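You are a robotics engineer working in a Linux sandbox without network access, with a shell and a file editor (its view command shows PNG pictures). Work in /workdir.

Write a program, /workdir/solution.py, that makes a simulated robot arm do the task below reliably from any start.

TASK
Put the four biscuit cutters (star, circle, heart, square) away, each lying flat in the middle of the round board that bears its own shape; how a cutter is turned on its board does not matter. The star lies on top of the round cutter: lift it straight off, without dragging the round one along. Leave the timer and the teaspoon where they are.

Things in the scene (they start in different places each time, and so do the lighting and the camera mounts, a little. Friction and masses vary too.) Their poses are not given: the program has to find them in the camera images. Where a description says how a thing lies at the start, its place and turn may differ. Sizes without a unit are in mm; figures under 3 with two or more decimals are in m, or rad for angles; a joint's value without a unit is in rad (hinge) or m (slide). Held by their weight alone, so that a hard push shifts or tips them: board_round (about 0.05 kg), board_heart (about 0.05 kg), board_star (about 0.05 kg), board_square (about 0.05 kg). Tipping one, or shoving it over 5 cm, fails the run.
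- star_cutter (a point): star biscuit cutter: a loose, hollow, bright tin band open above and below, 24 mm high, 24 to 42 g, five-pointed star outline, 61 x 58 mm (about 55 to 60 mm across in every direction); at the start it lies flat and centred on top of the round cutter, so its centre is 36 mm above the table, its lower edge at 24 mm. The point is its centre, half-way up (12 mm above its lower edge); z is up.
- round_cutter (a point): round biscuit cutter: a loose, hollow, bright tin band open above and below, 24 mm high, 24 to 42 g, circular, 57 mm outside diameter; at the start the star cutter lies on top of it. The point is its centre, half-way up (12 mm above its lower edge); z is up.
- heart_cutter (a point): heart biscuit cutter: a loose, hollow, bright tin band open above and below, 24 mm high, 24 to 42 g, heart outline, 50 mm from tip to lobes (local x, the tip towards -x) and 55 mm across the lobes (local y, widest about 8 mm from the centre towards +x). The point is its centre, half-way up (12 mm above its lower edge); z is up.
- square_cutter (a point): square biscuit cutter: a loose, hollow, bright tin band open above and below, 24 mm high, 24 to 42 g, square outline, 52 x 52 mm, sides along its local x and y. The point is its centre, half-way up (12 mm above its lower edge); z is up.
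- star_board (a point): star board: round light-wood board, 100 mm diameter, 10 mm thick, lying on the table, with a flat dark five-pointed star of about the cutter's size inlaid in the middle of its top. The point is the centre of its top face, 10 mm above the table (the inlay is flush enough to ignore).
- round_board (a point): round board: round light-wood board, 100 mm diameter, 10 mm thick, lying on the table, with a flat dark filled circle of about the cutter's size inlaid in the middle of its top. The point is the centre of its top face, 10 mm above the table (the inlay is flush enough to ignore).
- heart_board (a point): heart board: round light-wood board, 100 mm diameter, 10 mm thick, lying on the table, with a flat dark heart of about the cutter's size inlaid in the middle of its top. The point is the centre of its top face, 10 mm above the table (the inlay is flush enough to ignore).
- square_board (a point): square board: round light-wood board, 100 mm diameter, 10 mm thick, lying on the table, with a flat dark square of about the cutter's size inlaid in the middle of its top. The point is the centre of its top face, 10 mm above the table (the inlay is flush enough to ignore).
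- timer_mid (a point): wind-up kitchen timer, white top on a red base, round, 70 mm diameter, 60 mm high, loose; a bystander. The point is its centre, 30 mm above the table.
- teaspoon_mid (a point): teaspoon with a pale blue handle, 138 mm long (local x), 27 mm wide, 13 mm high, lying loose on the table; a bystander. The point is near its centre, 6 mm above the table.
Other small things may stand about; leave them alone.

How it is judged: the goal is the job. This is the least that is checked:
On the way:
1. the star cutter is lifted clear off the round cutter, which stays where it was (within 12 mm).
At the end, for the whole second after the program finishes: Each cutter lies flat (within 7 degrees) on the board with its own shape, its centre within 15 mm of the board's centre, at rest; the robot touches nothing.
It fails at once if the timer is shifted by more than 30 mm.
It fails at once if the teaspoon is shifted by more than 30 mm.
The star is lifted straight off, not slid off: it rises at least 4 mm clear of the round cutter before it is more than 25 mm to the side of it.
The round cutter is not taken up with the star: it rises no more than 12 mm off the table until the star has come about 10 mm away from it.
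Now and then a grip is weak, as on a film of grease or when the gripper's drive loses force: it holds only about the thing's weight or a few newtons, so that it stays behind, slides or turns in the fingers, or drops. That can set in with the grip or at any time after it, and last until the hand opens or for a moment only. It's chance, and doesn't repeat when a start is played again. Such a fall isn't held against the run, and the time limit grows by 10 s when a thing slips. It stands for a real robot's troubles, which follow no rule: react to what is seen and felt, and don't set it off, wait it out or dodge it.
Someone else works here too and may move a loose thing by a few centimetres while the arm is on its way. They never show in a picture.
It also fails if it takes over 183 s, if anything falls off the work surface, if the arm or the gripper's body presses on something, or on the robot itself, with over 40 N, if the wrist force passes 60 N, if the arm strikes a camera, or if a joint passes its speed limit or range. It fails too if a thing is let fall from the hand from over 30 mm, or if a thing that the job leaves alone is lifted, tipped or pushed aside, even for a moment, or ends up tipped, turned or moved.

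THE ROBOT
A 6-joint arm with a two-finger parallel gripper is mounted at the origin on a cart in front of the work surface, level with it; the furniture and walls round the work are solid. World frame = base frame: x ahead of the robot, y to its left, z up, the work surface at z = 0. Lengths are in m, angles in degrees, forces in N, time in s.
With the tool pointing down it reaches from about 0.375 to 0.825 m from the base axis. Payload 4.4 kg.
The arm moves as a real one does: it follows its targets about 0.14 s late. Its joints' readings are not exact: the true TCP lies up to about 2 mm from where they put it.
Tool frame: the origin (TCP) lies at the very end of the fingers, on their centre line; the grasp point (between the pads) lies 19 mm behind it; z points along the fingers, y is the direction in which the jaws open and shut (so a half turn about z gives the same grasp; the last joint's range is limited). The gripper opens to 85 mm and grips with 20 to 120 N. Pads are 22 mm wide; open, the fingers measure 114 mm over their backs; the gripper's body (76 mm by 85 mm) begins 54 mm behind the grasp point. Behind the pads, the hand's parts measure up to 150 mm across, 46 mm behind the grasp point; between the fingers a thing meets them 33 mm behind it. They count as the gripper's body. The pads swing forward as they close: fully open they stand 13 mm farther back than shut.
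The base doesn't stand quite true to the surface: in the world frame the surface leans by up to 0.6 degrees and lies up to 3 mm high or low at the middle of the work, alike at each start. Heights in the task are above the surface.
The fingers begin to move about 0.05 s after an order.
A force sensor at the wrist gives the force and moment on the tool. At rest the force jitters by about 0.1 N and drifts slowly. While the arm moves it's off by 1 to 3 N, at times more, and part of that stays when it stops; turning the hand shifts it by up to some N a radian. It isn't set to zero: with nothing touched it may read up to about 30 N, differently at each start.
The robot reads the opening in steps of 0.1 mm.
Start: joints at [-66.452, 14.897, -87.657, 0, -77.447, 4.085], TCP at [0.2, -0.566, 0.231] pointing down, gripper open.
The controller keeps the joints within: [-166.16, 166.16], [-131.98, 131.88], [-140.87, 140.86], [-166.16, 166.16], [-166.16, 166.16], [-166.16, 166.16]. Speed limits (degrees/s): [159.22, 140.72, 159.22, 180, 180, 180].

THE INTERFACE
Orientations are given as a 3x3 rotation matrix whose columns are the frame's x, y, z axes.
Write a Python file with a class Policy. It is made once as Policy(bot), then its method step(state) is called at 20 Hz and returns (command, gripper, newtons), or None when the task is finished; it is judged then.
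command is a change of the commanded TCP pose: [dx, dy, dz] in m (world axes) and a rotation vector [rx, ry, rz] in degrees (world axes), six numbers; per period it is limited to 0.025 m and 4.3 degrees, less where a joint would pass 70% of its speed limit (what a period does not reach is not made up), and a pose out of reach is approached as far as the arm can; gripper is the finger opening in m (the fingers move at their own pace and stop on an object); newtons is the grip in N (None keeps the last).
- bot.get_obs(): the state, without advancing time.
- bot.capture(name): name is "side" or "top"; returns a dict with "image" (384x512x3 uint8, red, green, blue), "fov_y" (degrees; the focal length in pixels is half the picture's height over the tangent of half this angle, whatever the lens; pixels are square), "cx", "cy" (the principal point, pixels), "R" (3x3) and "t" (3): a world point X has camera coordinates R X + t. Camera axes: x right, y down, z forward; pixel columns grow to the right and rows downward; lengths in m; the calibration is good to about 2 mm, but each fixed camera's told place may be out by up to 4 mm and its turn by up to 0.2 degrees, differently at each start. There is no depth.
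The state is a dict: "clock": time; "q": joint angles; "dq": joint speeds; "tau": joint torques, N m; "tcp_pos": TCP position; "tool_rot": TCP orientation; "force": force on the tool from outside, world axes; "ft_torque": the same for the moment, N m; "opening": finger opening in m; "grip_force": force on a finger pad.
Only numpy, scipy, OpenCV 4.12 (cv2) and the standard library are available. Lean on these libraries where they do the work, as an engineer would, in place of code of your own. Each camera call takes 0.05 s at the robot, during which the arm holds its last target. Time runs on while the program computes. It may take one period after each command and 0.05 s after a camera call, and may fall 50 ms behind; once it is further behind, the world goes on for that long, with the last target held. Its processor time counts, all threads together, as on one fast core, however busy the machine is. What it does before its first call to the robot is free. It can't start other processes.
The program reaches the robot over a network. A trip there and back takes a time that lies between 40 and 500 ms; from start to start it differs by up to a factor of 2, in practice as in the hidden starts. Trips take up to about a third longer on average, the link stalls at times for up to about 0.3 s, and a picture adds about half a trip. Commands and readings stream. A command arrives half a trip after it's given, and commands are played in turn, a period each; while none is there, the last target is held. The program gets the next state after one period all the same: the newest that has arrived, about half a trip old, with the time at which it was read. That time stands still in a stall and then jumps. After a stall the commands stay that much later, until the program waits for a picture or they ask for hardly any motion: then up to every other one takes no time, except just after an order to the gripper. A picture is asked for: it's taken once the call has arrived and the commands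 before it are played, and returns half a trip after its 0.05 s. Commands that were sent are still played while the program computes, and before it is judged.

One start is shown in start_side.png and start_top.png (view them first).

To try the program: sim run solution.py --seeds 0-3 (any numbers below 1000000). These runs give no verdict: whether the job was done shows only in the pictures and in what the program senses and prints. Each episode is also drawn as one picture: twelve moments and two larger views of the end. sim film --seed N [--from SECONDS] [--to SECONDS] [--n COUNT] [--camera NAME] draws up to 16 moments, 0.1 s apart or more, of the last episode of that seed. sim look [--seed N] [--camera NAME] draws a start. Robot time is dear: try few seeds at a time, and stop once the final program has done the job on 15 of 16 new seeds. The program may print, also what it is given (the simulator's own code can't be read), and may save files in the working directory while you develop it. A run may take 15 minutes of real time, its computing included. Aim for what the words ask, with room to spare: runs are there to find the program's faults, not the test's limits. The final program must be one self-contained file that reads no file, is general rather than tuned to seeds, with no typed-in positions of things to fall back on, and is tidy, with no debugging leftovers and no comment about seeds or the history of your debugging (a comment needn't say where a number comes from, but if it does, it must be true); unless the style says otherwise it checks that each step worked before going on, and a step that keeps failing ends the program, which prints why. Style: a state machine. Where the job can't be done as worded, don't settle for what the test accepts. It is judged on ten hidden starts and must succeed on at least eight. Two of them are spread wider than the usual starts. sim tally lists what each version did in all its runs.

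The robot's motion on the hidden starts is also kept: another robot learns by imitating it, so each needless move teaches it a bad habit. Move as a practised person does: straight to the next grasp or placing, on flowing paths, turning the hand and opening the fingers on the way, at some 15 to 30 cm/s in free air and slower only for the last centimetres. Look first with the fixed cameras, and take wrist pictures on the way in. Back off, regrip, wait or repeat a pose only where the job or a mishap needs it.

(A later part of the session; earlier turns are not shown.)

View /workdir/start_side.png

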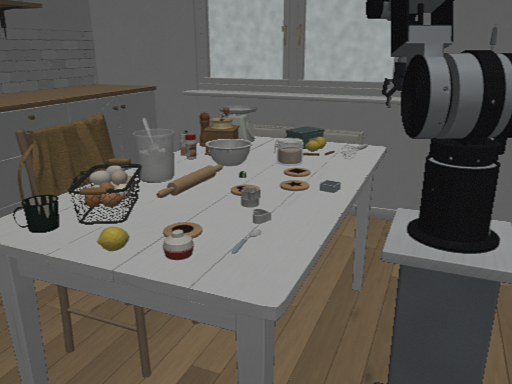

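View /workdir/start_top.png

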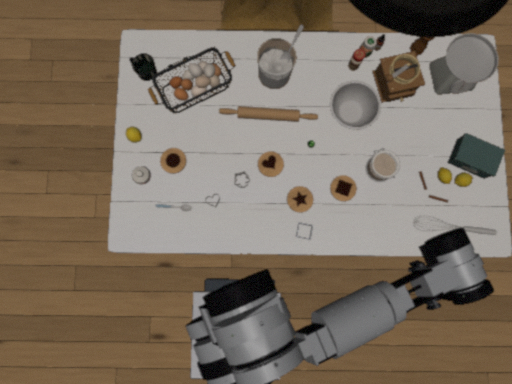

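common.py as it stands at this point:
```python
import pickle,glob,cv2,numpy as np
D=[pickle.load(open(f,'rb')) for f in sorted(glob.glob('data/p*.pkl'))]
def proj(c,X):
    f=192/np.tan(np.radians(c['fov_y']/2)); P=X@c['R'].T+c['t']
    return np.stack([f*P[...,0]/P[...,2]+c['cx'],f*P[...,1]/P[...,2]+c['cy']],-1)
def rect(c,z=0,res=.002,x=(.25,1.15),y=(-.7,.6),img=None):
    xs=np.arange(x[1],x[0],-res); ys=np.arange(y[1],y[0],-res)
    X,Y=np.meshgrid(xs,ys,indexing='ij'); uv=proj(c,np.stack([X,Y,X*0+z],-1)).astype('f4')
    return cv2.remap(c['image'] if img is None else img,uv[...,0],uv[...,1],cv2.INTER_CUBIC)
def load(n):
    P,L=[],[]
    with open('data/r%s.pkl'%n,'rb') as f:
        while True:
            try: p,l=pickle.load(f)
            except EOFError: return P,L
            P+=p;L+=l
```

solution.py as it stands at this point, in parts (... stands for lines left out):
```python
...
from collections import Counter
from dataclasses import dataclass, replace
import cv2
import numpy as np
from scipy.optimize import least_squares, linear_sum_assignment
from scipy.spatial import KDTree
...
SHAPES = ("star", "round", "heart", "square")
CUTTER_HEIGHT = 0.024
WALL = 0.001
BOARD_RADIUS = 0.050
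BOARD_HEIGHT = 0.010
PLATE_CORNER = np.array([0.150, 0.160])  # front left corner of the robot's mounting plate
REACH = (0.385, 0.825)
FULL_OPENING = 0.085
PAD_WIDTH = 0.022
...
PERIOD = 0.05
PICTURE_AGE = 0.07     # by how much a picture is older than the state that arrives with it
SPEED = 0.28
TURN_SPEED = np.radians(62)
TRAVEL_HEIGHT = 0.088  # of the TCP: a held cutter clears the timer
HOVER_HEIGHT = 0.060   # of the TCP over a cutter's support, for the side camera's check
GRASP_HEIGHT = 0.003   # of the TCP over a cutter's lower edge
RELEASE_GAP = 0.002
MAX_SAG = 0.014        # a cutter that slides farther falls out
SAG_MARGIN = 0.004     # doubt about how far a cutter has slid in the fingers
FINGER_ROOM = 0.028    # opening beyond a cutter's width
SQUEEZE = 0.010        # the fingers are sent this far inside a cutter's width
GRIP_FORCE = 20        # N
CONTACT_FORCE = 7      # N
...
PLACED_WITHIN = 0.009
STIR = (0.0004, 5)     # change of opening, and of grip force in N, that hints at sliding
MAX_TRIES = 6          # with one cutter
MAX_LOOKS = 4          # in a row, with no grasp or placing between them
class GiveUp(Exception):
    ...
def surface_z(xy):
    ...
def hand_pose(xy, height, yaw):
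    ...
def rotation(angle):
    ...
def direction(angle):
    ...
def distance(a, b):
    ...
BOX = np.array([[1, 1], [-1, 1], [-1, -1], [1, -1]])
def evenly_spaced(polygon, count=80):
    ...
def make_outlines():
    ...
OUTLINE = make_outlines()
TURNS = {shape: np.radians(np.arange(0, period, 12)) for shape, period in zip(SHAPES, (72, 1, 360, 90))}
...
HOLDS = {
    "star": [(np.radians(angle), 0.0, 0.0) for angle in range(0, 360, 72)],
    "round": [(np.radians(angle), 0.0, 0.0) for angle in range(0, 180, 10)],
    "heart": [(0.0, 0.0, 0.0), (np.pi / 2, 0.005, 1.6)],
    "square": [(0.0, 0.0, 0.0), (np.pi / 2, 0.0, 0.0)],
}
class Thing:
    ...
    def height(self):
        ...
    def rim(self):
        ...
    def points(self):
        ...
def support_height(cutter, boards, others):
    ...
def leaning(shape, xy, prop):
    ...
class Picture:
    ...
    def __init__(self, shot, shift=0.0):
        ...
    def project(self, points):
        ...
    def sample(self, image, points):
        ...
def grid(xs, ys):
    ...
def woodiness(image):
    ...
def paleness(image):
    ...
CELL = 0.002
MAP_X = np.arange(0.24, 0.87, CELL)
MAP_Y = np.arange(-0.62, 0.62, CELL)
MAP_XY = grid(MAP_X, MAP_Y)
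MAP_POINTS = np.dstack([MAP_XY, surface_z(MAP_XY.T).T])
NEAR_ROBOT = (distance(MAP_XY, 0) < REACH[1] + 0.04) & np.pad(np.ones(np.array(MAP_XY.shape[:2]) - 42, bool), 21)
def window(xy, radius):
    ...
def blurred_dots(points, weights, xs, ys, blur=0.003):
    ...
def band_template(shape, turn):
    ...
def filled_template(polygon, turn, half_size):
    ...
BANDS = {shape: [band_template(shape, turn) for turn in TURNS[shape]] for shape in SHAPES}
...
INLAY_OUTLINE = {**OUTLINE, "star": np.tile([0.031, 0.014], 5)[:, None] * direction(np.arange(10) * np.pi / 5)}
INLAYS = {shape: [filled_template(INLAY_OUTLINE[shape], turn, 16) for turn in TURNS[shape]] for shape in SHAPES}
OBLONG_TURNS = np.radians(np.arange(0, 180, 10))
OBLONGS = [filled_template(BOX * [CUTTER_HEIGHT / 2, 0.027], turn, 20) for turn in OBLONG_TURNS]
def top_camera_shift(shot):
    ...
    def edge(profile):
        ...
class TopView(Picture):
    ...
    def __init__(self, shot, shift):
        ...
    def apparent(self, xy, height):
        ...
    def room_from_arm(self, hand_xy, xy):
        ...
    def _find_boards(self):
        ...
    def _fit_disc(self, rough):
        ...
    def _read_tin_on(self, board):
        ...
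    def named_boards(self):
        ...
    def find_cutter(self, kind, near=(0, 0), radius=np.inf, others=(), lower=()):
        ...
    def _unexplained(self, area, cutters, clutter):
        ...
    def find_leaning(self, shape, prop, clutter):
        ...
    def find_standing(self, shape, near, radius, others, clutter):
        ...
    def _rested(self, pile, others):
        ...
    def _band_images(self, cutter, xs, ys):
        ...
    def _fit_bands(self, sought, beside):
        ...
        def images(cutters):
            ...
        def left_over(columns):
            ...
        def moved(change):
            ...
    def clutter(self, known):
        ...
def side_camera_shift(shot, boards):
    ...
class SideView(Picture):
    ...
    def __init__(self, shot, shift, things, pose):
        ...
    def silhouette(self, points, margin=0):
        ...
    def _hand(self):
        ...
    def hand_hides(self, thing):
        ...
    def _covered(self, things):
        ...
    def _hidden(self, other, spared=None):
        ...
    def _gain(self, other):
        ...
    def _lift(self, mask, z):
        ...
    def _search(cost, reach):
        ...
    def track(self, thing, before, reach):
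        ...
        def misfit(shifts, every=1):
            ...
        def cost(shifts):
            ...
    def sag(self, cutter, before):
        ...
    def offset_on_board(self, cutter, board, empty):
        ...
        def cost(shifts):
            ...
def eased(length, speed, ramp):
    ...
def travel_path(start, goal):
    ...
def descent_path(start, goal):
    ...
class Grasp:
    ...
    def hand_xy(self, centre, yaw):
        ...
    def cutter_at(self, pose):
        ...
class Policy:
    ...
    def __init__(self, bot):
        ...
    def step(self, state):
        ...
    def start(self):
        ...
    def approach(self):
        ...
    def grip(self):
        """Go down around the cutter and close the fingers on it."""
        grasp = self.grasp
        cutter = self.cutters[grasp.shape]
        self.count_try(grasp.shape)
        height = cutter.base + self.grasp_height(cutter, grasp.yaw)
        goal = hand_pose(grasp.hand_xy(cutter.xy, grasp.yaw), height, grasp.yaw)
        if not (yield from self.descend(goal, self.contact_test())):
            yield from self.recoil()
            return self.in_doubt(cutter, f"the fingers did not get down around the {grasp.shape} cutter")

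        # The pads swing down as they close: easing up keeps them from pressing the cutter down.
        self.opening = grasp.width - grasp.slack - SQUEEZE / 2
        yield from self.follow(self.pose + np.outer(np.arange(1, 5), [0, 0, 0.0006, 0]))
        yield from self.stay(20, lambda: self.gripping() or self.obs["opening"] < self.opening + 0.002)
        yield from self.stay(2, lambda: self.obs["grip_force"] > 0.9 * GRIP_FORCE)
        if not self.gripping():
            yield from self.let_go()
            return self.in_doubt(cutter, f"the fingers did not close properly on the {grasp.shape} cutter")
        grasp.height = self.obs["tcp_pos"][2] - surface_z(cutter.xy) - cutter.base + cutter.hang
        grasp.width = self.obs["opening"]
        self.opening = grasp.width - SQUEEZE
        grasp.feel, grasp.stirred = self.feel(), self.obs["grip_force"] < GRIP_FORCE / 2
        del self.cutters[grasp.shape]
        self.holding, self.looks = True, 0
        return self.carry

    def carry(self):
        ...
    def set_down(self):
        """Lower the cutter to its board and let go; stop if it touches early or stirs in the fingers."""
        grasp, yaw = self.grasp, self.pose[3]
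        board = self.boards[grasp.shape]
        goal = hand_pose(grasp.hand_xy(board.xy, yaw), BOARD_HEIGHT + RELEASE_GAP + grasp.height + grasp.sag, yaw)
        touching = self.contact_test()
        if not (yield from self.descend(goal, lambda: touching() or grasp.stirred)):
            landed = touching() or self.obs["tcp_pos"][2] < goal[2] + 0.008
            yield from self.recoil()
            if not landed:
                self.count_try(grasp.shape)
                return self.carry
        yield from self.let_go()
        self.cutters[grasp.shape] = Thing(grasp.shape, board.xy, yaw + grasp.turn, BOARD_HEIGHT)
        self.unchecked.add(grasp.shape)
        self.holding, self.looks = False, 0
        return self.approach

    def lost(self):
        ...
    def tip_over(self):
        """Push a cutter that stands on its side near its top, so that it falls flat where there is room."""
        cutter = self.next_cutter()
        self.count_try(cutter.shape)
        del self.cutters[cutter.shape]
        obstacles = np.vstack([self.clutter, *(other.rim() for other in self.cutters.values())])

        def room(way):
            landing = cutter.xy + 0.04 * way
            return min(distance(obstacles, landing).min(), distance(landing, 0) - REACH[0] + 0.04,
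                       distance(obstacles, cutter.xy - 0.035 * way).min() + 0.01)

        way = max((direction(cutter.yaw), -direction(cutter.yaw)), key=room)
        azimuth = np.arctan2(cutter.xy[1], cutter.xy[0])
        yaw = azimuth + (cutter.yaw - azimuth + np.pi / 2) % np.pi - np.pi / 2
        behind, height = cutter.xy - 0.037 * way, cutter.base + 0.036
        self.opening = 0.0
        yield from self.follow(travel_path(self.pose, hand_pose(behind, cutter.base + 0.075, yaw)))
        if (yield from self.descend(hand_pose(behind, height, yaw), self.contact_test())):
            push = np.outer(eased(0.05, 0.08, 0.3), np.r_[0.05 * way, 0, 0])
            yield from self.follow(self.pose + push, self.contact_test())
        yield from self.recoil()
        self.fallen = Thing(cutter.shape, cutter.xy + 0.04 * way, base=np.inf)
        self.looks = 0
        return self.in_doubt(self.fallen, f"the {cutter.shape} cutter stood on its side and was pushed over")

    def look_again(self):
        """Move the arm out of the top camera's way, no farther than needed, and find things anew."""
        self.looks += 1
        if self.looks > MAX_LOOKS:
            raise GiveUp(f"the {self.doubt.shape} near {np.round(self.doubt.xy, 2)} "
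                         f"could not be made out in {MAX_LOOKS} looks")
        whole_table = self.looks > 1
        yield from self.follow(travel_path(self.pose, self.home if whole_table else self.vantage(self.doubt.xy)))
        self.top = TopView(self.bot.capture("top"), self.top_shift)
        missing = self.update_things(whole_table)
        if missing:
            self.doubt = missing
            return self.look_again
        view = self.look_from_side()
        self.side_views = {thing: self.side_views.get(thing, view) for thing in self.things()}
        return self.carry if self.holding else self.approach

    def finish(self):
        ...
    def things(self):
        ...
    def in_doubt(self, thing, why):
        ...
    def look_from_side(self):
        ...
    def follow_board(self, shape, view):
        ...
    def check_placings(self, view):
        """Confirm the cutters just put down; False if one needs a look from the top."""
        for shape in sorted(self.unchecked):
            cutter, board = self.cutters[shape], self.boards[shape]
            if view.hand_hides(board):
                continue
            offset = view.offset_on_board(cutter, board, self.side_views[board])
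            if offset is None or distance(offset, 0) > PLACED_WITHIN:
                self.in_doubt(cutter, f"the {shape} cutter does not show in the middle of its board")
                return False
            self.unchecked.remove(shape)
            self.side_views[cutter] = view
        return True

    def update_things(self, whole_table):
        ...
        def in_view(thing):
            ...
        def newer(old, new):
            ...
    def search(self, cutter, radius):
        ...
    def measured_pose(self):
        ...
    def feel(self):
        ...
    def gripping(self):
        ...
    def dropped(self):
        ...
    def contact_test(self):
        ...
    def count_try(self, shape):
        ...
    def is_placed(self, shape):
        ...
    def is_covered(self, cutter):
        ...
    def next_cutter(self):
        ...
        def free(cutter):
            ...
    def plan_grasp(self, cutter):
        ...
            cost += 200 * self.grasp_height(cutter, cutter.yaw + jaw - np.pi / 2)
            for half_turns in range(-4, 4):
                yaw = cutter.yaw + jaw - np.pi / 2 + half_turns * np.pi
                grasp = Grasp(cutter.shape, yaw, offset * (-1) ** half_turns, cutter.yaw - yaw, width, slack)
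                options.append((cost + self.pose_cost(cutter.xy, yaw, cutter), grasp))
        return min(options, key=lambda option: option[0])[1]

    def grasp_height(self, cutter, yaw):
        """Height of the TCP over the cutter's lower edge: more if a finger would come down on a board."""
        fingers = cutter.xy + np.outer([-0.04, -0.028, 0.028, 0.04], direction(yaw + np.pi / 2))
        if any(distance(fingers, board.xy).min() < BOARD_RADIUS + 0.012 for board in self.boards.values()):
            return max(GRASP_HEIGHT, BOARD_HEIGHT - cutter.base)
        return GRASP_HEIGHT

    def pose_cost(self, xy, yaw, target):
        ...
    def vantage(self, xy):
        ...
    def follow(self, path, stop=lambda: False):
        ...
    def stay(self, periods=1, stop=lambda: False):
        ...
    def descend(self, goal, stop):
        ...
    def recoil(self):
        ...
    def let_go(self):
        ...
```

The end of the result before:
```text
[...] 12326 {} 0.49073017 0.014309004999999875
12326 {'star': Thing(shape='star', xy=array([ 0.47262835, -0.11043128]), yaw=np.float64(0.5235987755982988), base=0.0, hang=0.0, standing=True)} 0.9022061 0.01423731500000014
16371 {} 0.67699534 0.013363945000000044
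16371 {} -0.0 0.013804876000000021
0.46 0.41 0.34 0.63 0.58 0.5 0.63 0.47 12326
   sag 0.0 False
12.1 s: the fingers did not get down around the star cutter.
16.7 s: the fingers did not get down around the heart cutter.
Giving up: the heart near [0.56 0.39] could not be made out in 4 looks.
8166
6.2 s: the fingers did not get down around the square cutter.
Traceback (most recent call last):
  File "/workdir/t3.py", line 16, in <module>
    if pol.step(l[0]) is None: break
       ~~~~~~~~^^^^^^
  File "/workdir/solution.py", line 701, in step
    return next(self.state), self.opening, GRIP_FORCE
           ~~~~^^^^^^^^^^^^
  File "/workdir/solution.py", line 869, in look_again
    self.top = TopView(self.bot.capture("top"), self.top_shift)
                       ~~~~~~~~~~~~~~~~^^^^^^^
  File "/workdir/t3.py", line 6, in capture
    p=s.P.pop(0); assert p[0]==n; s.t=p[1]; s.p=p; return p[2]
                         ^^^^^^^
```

```bash
cd /workdir; python3 - <<'E'
s=open('solution.py').read()
a='''        self.top = TopView(self.bot.capture("top"), self.top_shift)
        missing'''
assert a in s
s=s.replace(a,'''        if not self.holding:
            self.opening = max(self.opening, FULL_OPENING - SQUEEZE)
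'''+a)
open('solution.py','w').write(s)
E
sed -i 's/c.hang)/c.hang,c.standing)/' stress.py
cat solution.py devtail.py stress.py > st.py; sim run st.py --seeds 20,23,24,25 | tee out.txt | grep -v "sag"
```

```text
seed 20: ran (44.41 s, 0.47 s of it while the program computed)
  peaks (forces smoothed over 0.04 s; joint_speed as a share of its limit): {'wrist_N': 18.19, 'joint_speed': 0.46}; upsets: ['board_star was moved 26 mm at 20.0 s']
  printed:
    log data/r36008.pkl
    plan {'star': ['off26'], 'heart': ['lean2'], 'square': [], 'round': []}
    >> heart lean2 [ 0.572 -0.262]
    12.6 s: the heart cutter slipped.
       seen None {'round': ([0.417, 0.182], 0.0, 0.0, False), 'heart': ([0.542, -0.249], 0.005, 0.0, False)} 0.9
    >> star off26 [0.443 0.182]
    27.9 s: the star cutter slipped.
       seen None {'round': ([0.417, 0.182], 0.0, 0.0, False), 'star': ([0.453, 0.19], 0.021, 0.021, False)} 0.87
    All four cutters lie on their boards.
seed 23: stopped at 23.52 s: the force at the wrist passed 60 N (23.52 s, 0.4 s of it while the program computed)
  peaks (forces smoothed over 0.04 s; joint_speed as a share of its limit): {'wrist_N': 61.61, 'joint_speed': 0.31}; upsets: ['board_star was moved 27 mm at 16.4 s']
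  printed:
    log data/r60857.pkl
    plan {'star': ['off16'], 'heart': [], 'square': ['lean2'], 'round': []}
    >> star off16 [ 0.576 -0.392]
    7.0 s: the star cutter slipped.
       seen None {'round': ([0.581, -0.377], 0.0, 0.0, False), 'star': ([0.58, -0.437], 0.0, 0.0, True)} 0.97
seed 24: ran (52.32 s, 1.3 s of it while the program computed)
  peaks (forces smoothed over 0.04 s; joint_speed as a share of its limit): {'wrist_N': 6.46, 'joint_speed': 0.37}; upsets: ['board_star was moved 35 mm at 5.5 s']
  printed:
    log data/r12326.pkl
    plan {'star': ['off26'], 'heart': ['lean2'], 'square': [], 'round': []}
    >> star off26 [0.535 0.118]
    13.3 s: the star cutter slipped.
       seen None {'round': ([0.554, 0.101], 0.0, 0.0, False), 'star': ([0.504, 0.139], 0.0, 0.0, True)} 0.97
    18.4 s: the star cutter stood on its side and was pushed over.
       seen None {'round': ([0.554, 0.101], 0.0, 0.0, False), 'star': ([0.475, 0.167], 0.0, 0.0, True)} 0.92
    >> heart lean2 [ 0.53  -0.093]
    27.6 s: the heart cutter slipped.
       seen None {'round': ([0.554, 0.101], 0.0, 0.0, False), 'heart': ([0.473, -0.11], 0.0, 0.0, True)} 0.92
    33.2 s: the star cutter stood on its side and was pushed over.
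       seen None {'round': ([0.554, 0.101], 0.0, 0.0, False), 'heart': ([0.473, -0.11], 0.0, 0.0, True)} 0.91
    38.4 s: the star cutter stood on its side and was pushed over.
       seen None {'round': ([0.554, 0.101], 0.0, 0.0, False), 'heart': ([0.473, -0.11], 0.0, 0.0, True)} 0.89
    43.3 s: the star cutter stood on its side and was pushed over.
       seen None {'round': ([0.554, 0.101], 0.0, 0.0, False), 'heart': ([0.473, -0.11], 0.0, 0.0, True)} 0.88
    48.5 s: the star cutter stood on its side and was pushed over.
       seen None {'round': ([0.554, 0.101], 0.0, 0.0, False), 'heart': ([0.473, -0.11], 0.0, 0.0, True)} 0.9
    Giving up: the star cutter is not on its board after 6 tries.
seed 25: ran (64.71 s, 0.64 s of it while the program computed)
  peaks (forces smoothed over 0.04 s; joint_speed as a share of its limit): {'wrist_N': 11.89, 'joint_speed': 0.25}
  printed:
    log data/r51699.pkl
    plan {'star': ['off16'], 'heart': [], 'square': ['lean2'], 'round': []}
    >> star off16 [ 0.522 -0.171]
    7.2 s: the star cutter slipped.
       seen None {'round': ([0.517, -0.186], 0.0, 0.0, False), 'star': ([0.553, -0.14], 0.0, 0.0, True)} 0.72
    12.1 s: the star cutter stood on its side and was pushed over.
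       seen None {'round': ([0.517, -0.186], 0.0, 0.0, False), 'star': ([0.568, -0.085], 0.0, 0.0, False)} 0.94
    >> square lean2 [0.651 0.132]
    36.0 s: the square cutter slipped.
       seen None {'round': ([0.685, -0.046], 0.01, 0.0, False), 'square': ([0.648, 0.137], 0.031, 0.021, False)} 0.77
    39.5 s: the heart cutter does not show in the middle of its board.
       seen None {'round': ([0.685, -0.046], 0.01, 0.0, False), 'square': ([0.648, 0.137], 0.031, 0.021, False)} 0.75
    47.3 s: the heart cutter does not show in the middle of its board.
       seen None {'round': ([0.685, -0.046], 0.01, 0.0, False), 'square': ([0.648, 0.137], 0.031, 0.021, False)} 0.7
    55.5 s: the heart cutter does not show in the middle of its board.
       seen None {'round': ([0.685, -0.046], 0.01, 0.0, False), 'square': ([0.648, 0.137], 0.031, 0.021, False)} 0.74
    63.4 s: the heart cutter does not show in the middle of its board.
    Giving up: the heart near [0.65 0.1 ] could not be made out in 4 looks.
seed 20 drawn, picture: /workdir/pics/film_55_20.png
seed 23 drawn, picture: /workdir/pics/film_55_23.png
seed 24 drawn, picture: /workdir/pics/film_55_24.png
seed 25 drawn, picture: /workdir/pics/film_55_25.png
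4 run
```

```bash
cd /workdir; python3 - <<'E'
from common import *
P,L=load(60857)
for st,p,o,n in L[-24::2]: print(round(st['clock'],2),n,np.round(p[:3]*1e3,1),round(np.degrees(p[3])),round(o*1e3),np.round(st['tcp_pos']*1e3,1),'F',np.round(st['force']-L[0][0]['force'],1))
E
sim film --seed 24 --from 16.4 --to 19 --n 12
```

View /workdir/pics/film_55_23.png

View /workdir/pics/film_55_24.png

```text
22.27 tip_over [ 566.2 -263.7   88. ] -95 0 [ 570.3 -190.2   95.9] F [ 0.2  0.3 -0.6]
22.37 tip_over [ 565.7 -291.1   88. ] -99 0 [ 569.4 -210.8   94.1] F [1.2 0.7 0.1]
22.48 tip_over [ 565.1 -318.4   88. ] -102 0 [ 567.6 -231.5   92.5] F [-0.8  0.6 -1.3]
22.57 tip_over [ 564.5 -345.7   88. ] -105 0 [ 567.1 -257.2   93.2] F [-1.1  0.6 -0.1]
22.68 tip_over [ 564. -373.   88.] -108 0 [ 566.9 -285.1   93.9] F [-0.6  0.2  0.5]
22.77 tip_over [ 563.4 -400.4   87.9] -112 0 [ 566.2 -312.8   93.8] F [-0.7  0.2 -0.1]
22.88 tip_over [ 562.8 -426.3   86.5] -115 0 [ 565.3 -340.1   93.5] F [ 0.5 -0.3 -0.9]
22.98 tip_over [ 562.4 -447.3   83.3] -117 0 [ 564.4 -367.4   93.4] F [-0.   0.8  0. ]
23.07 tip_over [ 562.1 -461.    79.6] -119 0 [ 563.8 -394.7   93.4] F [-0.5 -2.2 -0.5]
23.18 tip_over [ 562.  -467.3   77.3] -120 0 [ 563.6 -421.3   92.6] F [ 1.4 -0.9  0.3]
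23.27 tip_over [ 562.  -468.7   76.7] -120 0 [ 563.3 -444.1   89.6] F [ 0.5 -2.   0.8]
23.37 tip_over [ 562.  -468.7   74.3] -120 0 [ 562.7 -459.1   85. ] F [ 0.  -1.5  0.4]
picture: /workdir/pics/part_2_24.png
```

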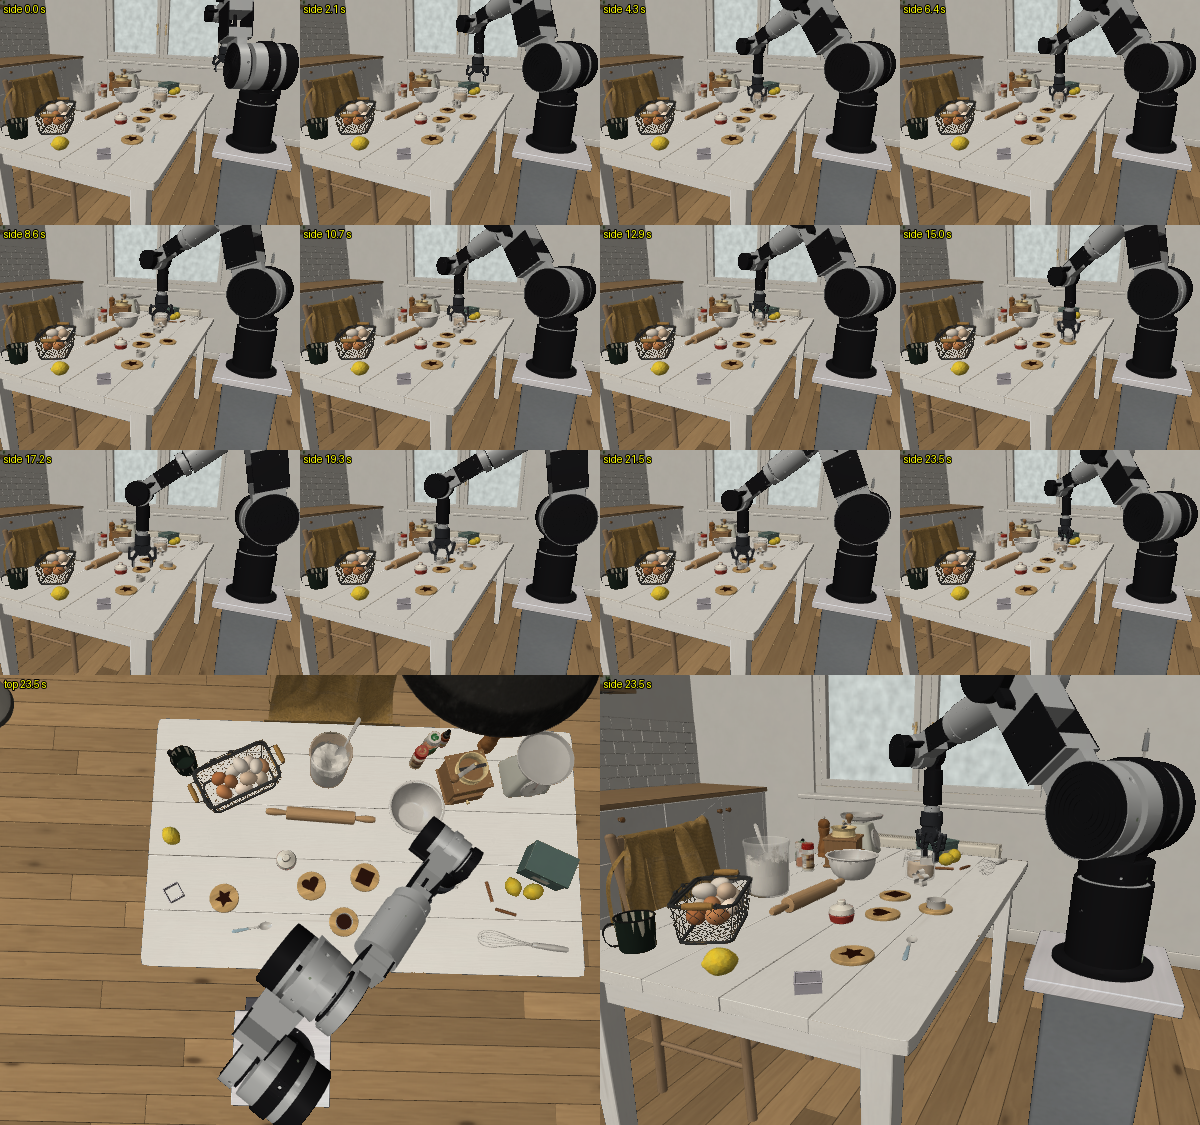

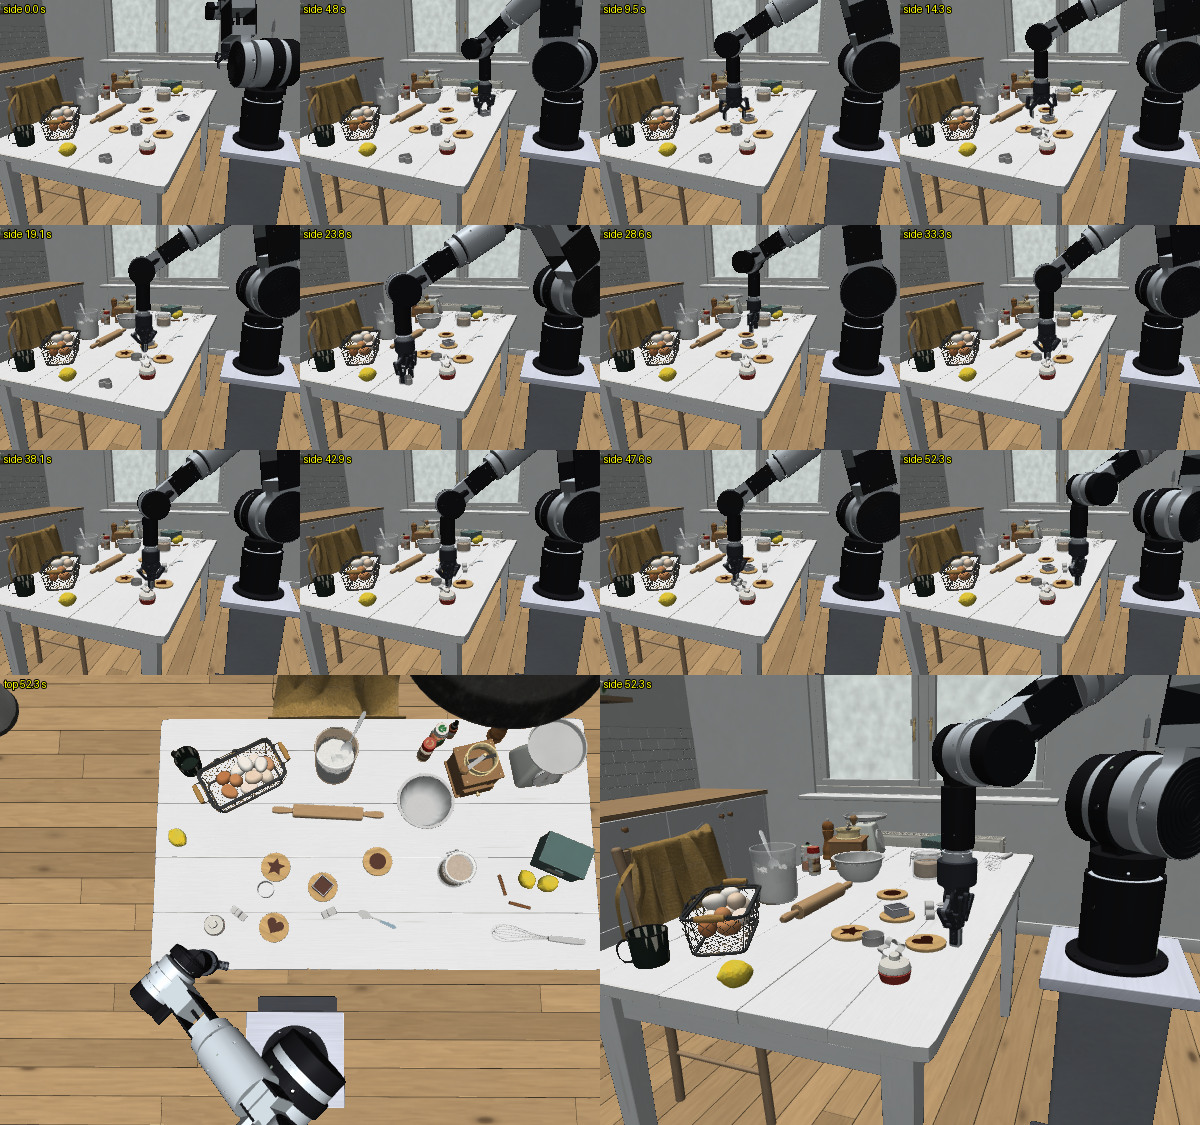

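```bash
cd /workdir; python3 - <<'E'
s=open('solution.py').read()
def rep(a,b):
    global s
    assert s.count(a)==1,a
    s=s.replace(a,b)
a=s.index("        del self.cutters[cutter.shape]\n        obstacles"); b=s.index("        yield from self.recoil()\n        self.fallen")
s=s[:a]+'''        del self.cutters[cutter.shape]
        way = self.plan_push(cutter)
        azimuth = np.arctan2(cutter.xy[1], cutter.xy[0])
        yaw = azimuth + (cutter.yaw - azimuth + np.pi / 2) % np.pi - np.pi / 2
        behind = cutter.xy - 0.035 * way
        self.opening = 0.0
        yield from self.follow(travel_path(self.pose, hand_pose(behind, cutter.base + 0.075, yaw)))
        if (yield from self.descend(hand_pose(behind, cutter.base + 0.029, yaw), self.contact_test())):
            # The fingers rise as they push, so that their friction helps to tip it.
            push = 0.05 * eased(0.05, 0.08, 0.3)
            rise = 0.65 * np.maximum(push - 0.006, 0)
            yield from self.follow(self.pose + np.c_[np.outer(push, way), rise, 0 * push], self.contact_test())
'''+s[b:]
rep('''    def grasp_height(self''','''    def plan_push(self, cutter):
        """The way along a standing cutter's axis with more room for the fingers and for its fall."""
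        rims = np.vstack([other.rim() for other in self.cutters.values()])

        def room(way):
            behind, landing = cutter.xy - 0.035 * way, cutter.xy + 0.04 * way
            return min(distance(self.clutter, [[behind], [landing]]).min() - 0.035,
                       distance(rims, landing).min() - 0.02,
                       distance(landing, 0) - REACH[0] + 0.02)

        way = max((direction(cutter.yaw), -direction(cutter.yaw)), key=room)
        if room(way) < 0:
            raise GiveUp(f"the {cutter.shape} cutter stands on its side, with no room to tip it over")
        return way

    def grasp_height(self''')
rep("            if view.hand_hides(board):","            if view.hand_hides(board) or self.is_covered(cutter):")
rep("stood on its side and was pushed over","stood on its side and was given a push")
open('solution.py','w').write(s)
E
cat solution.py devtail.py stress.py > st.py; sim run st.py --seeds 24,25,26 | tee out.txt | grep -v "sag"
```

```text
seed 24: ran (49.31 s, 0.53 s of it while the program computed)
  peaks (forces smoothed over 0.04 s; joint_speed as a share of its limit): {'wrist_N': 6.46, 'joint_speed': 0.26}; upsets: ['board_star was moved 35 mm at 5.5 s']
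  printed:
    log data/r12326.pkl
    plan {'star': ['off26'], 'heart': ['lean2'], 'square': [], 'round': []}
    >> star off26 [0.535 0.118]
    13.3 s: the star cutter slipped.
       seen None {'round': ([0.554, 0.101], 0.0, 0.0, False), 'star': ([0.524, 0.129], 0.021, 0.021, False)} 0.97
    22.5 s: the star cutter does not show in the middle of its board.
       seen None {'round': ([0.554, 0.101], 0.0, 0.0, False)} 0.9
    >> heart lean2 [ 0.53  -0.093]
    39.3 s: the heart cutter slipped.
       seen None {'round': ([0.655, -0.277], 0.01, 0.0, False), 'heart': ([0.485, -0.088], 0.0, 0.0, False)} 0.89
    All four cutters lie on their boards.
seed 25: ran (59.8 s, 0.59 s of it while the program computed)
  peaks (forces smoothed over 0.04 s; joint_speed as a share of its limit): {'wrist_N': 10.26, 'joint_speed': 0.28}
  printed:
    log data/r51699.pkl
    plan {'star': ['off16'], 'heart': [], 'square': ['lean2'], 'round': []}
    >> star off16 [ 0.522 -0.171]
    7.1 s: the star cutter slipped.
       seen None {'round': ([0.517, -0.186], 0.0, 0.0, False), 'star': ([0.553, -0.14], 0.0, 0.0, True)} 0.72
    12.0 s: the star cutter stood on its side and was given a push.
       seen None {'round': ([0.517, -0.186], 0.0, 0.0, False), 'star': ([0.558, -0.095], 0.0, 0.0, False)} 0.94
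    17.4 s: the round cutter slipped.
       seen None {'round': ([0.509, -0.183], 0.0, 0.0, False)} 0.94
    >> square lean2 [0.651 0.132]
    35.0 s: the square cutter slipped.
       seen None {'round': ([0.509, -0.183], 0.0, 0.0, False), 'square': ([0.647, 0.139], 0.031, 0.021, False)} 0.91
    50.4 s: the square cutter does not show in the middle of its board.
       seen None {'round': ([0.685, -0.046], 0.01, 0.0, False)} 0.82
    All four cutters lie on their boards.
seed 26: ran (55.29 s, 0.57 s of it while the program computed)
  peaks (forces smoothed over 0.04 s; joint_speed as a share of its limit): {'wrist_N': 7.39, 'joint_speed': 0.33}
  printed:
    log data/r24192.pkl
    plan {'star': ['off26'], 'heart': ['lean2'], 'square': [], 'round': []}
    >> star off26 [ 0.466 -0.089]
    13.3 s: the star cutter slipped.
       seen None {'round': ([0.49, -0.078], 0.0, 0.0, False), 'star': ([0.435, -0.115], 0.0, 0.0, True)} 0.88
    >> heart lean2 [ 0.411 -0.292]
    22.0 s: the heart cutter slipped.
       seen None {'round': ([0.49, -0.078], 0.0, 0.0, False), 'heart': ([0.481, -0.275], 0.0, 0.0, False)} 0.94
    27.0 s: the star cutter stood on its side and was given a push.
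       seen None {'round': ([0.49, -0.078], 0.0, 0.0, False), 'heart': ([0.481, -0.275], 0.0, 0.0, False)} 0.96
    44.4 s: the heart cutter seems to have moved.
       seen None {'heart': ([0.481, -0.275], 0.0, 0.0, False), 'round': ([0.421, 0.101], 0.01, 0.0, False)} 0.96
    All four cutters lie on their boards.
seed 24 drawn, picture: /workdir/pics/film_58_24.png
seed 25 drawn, picture: /workdir/pics/film_58_25.png
seed 26 drawn, picture: /workdir/pics/film_58_26.png
3 run
```

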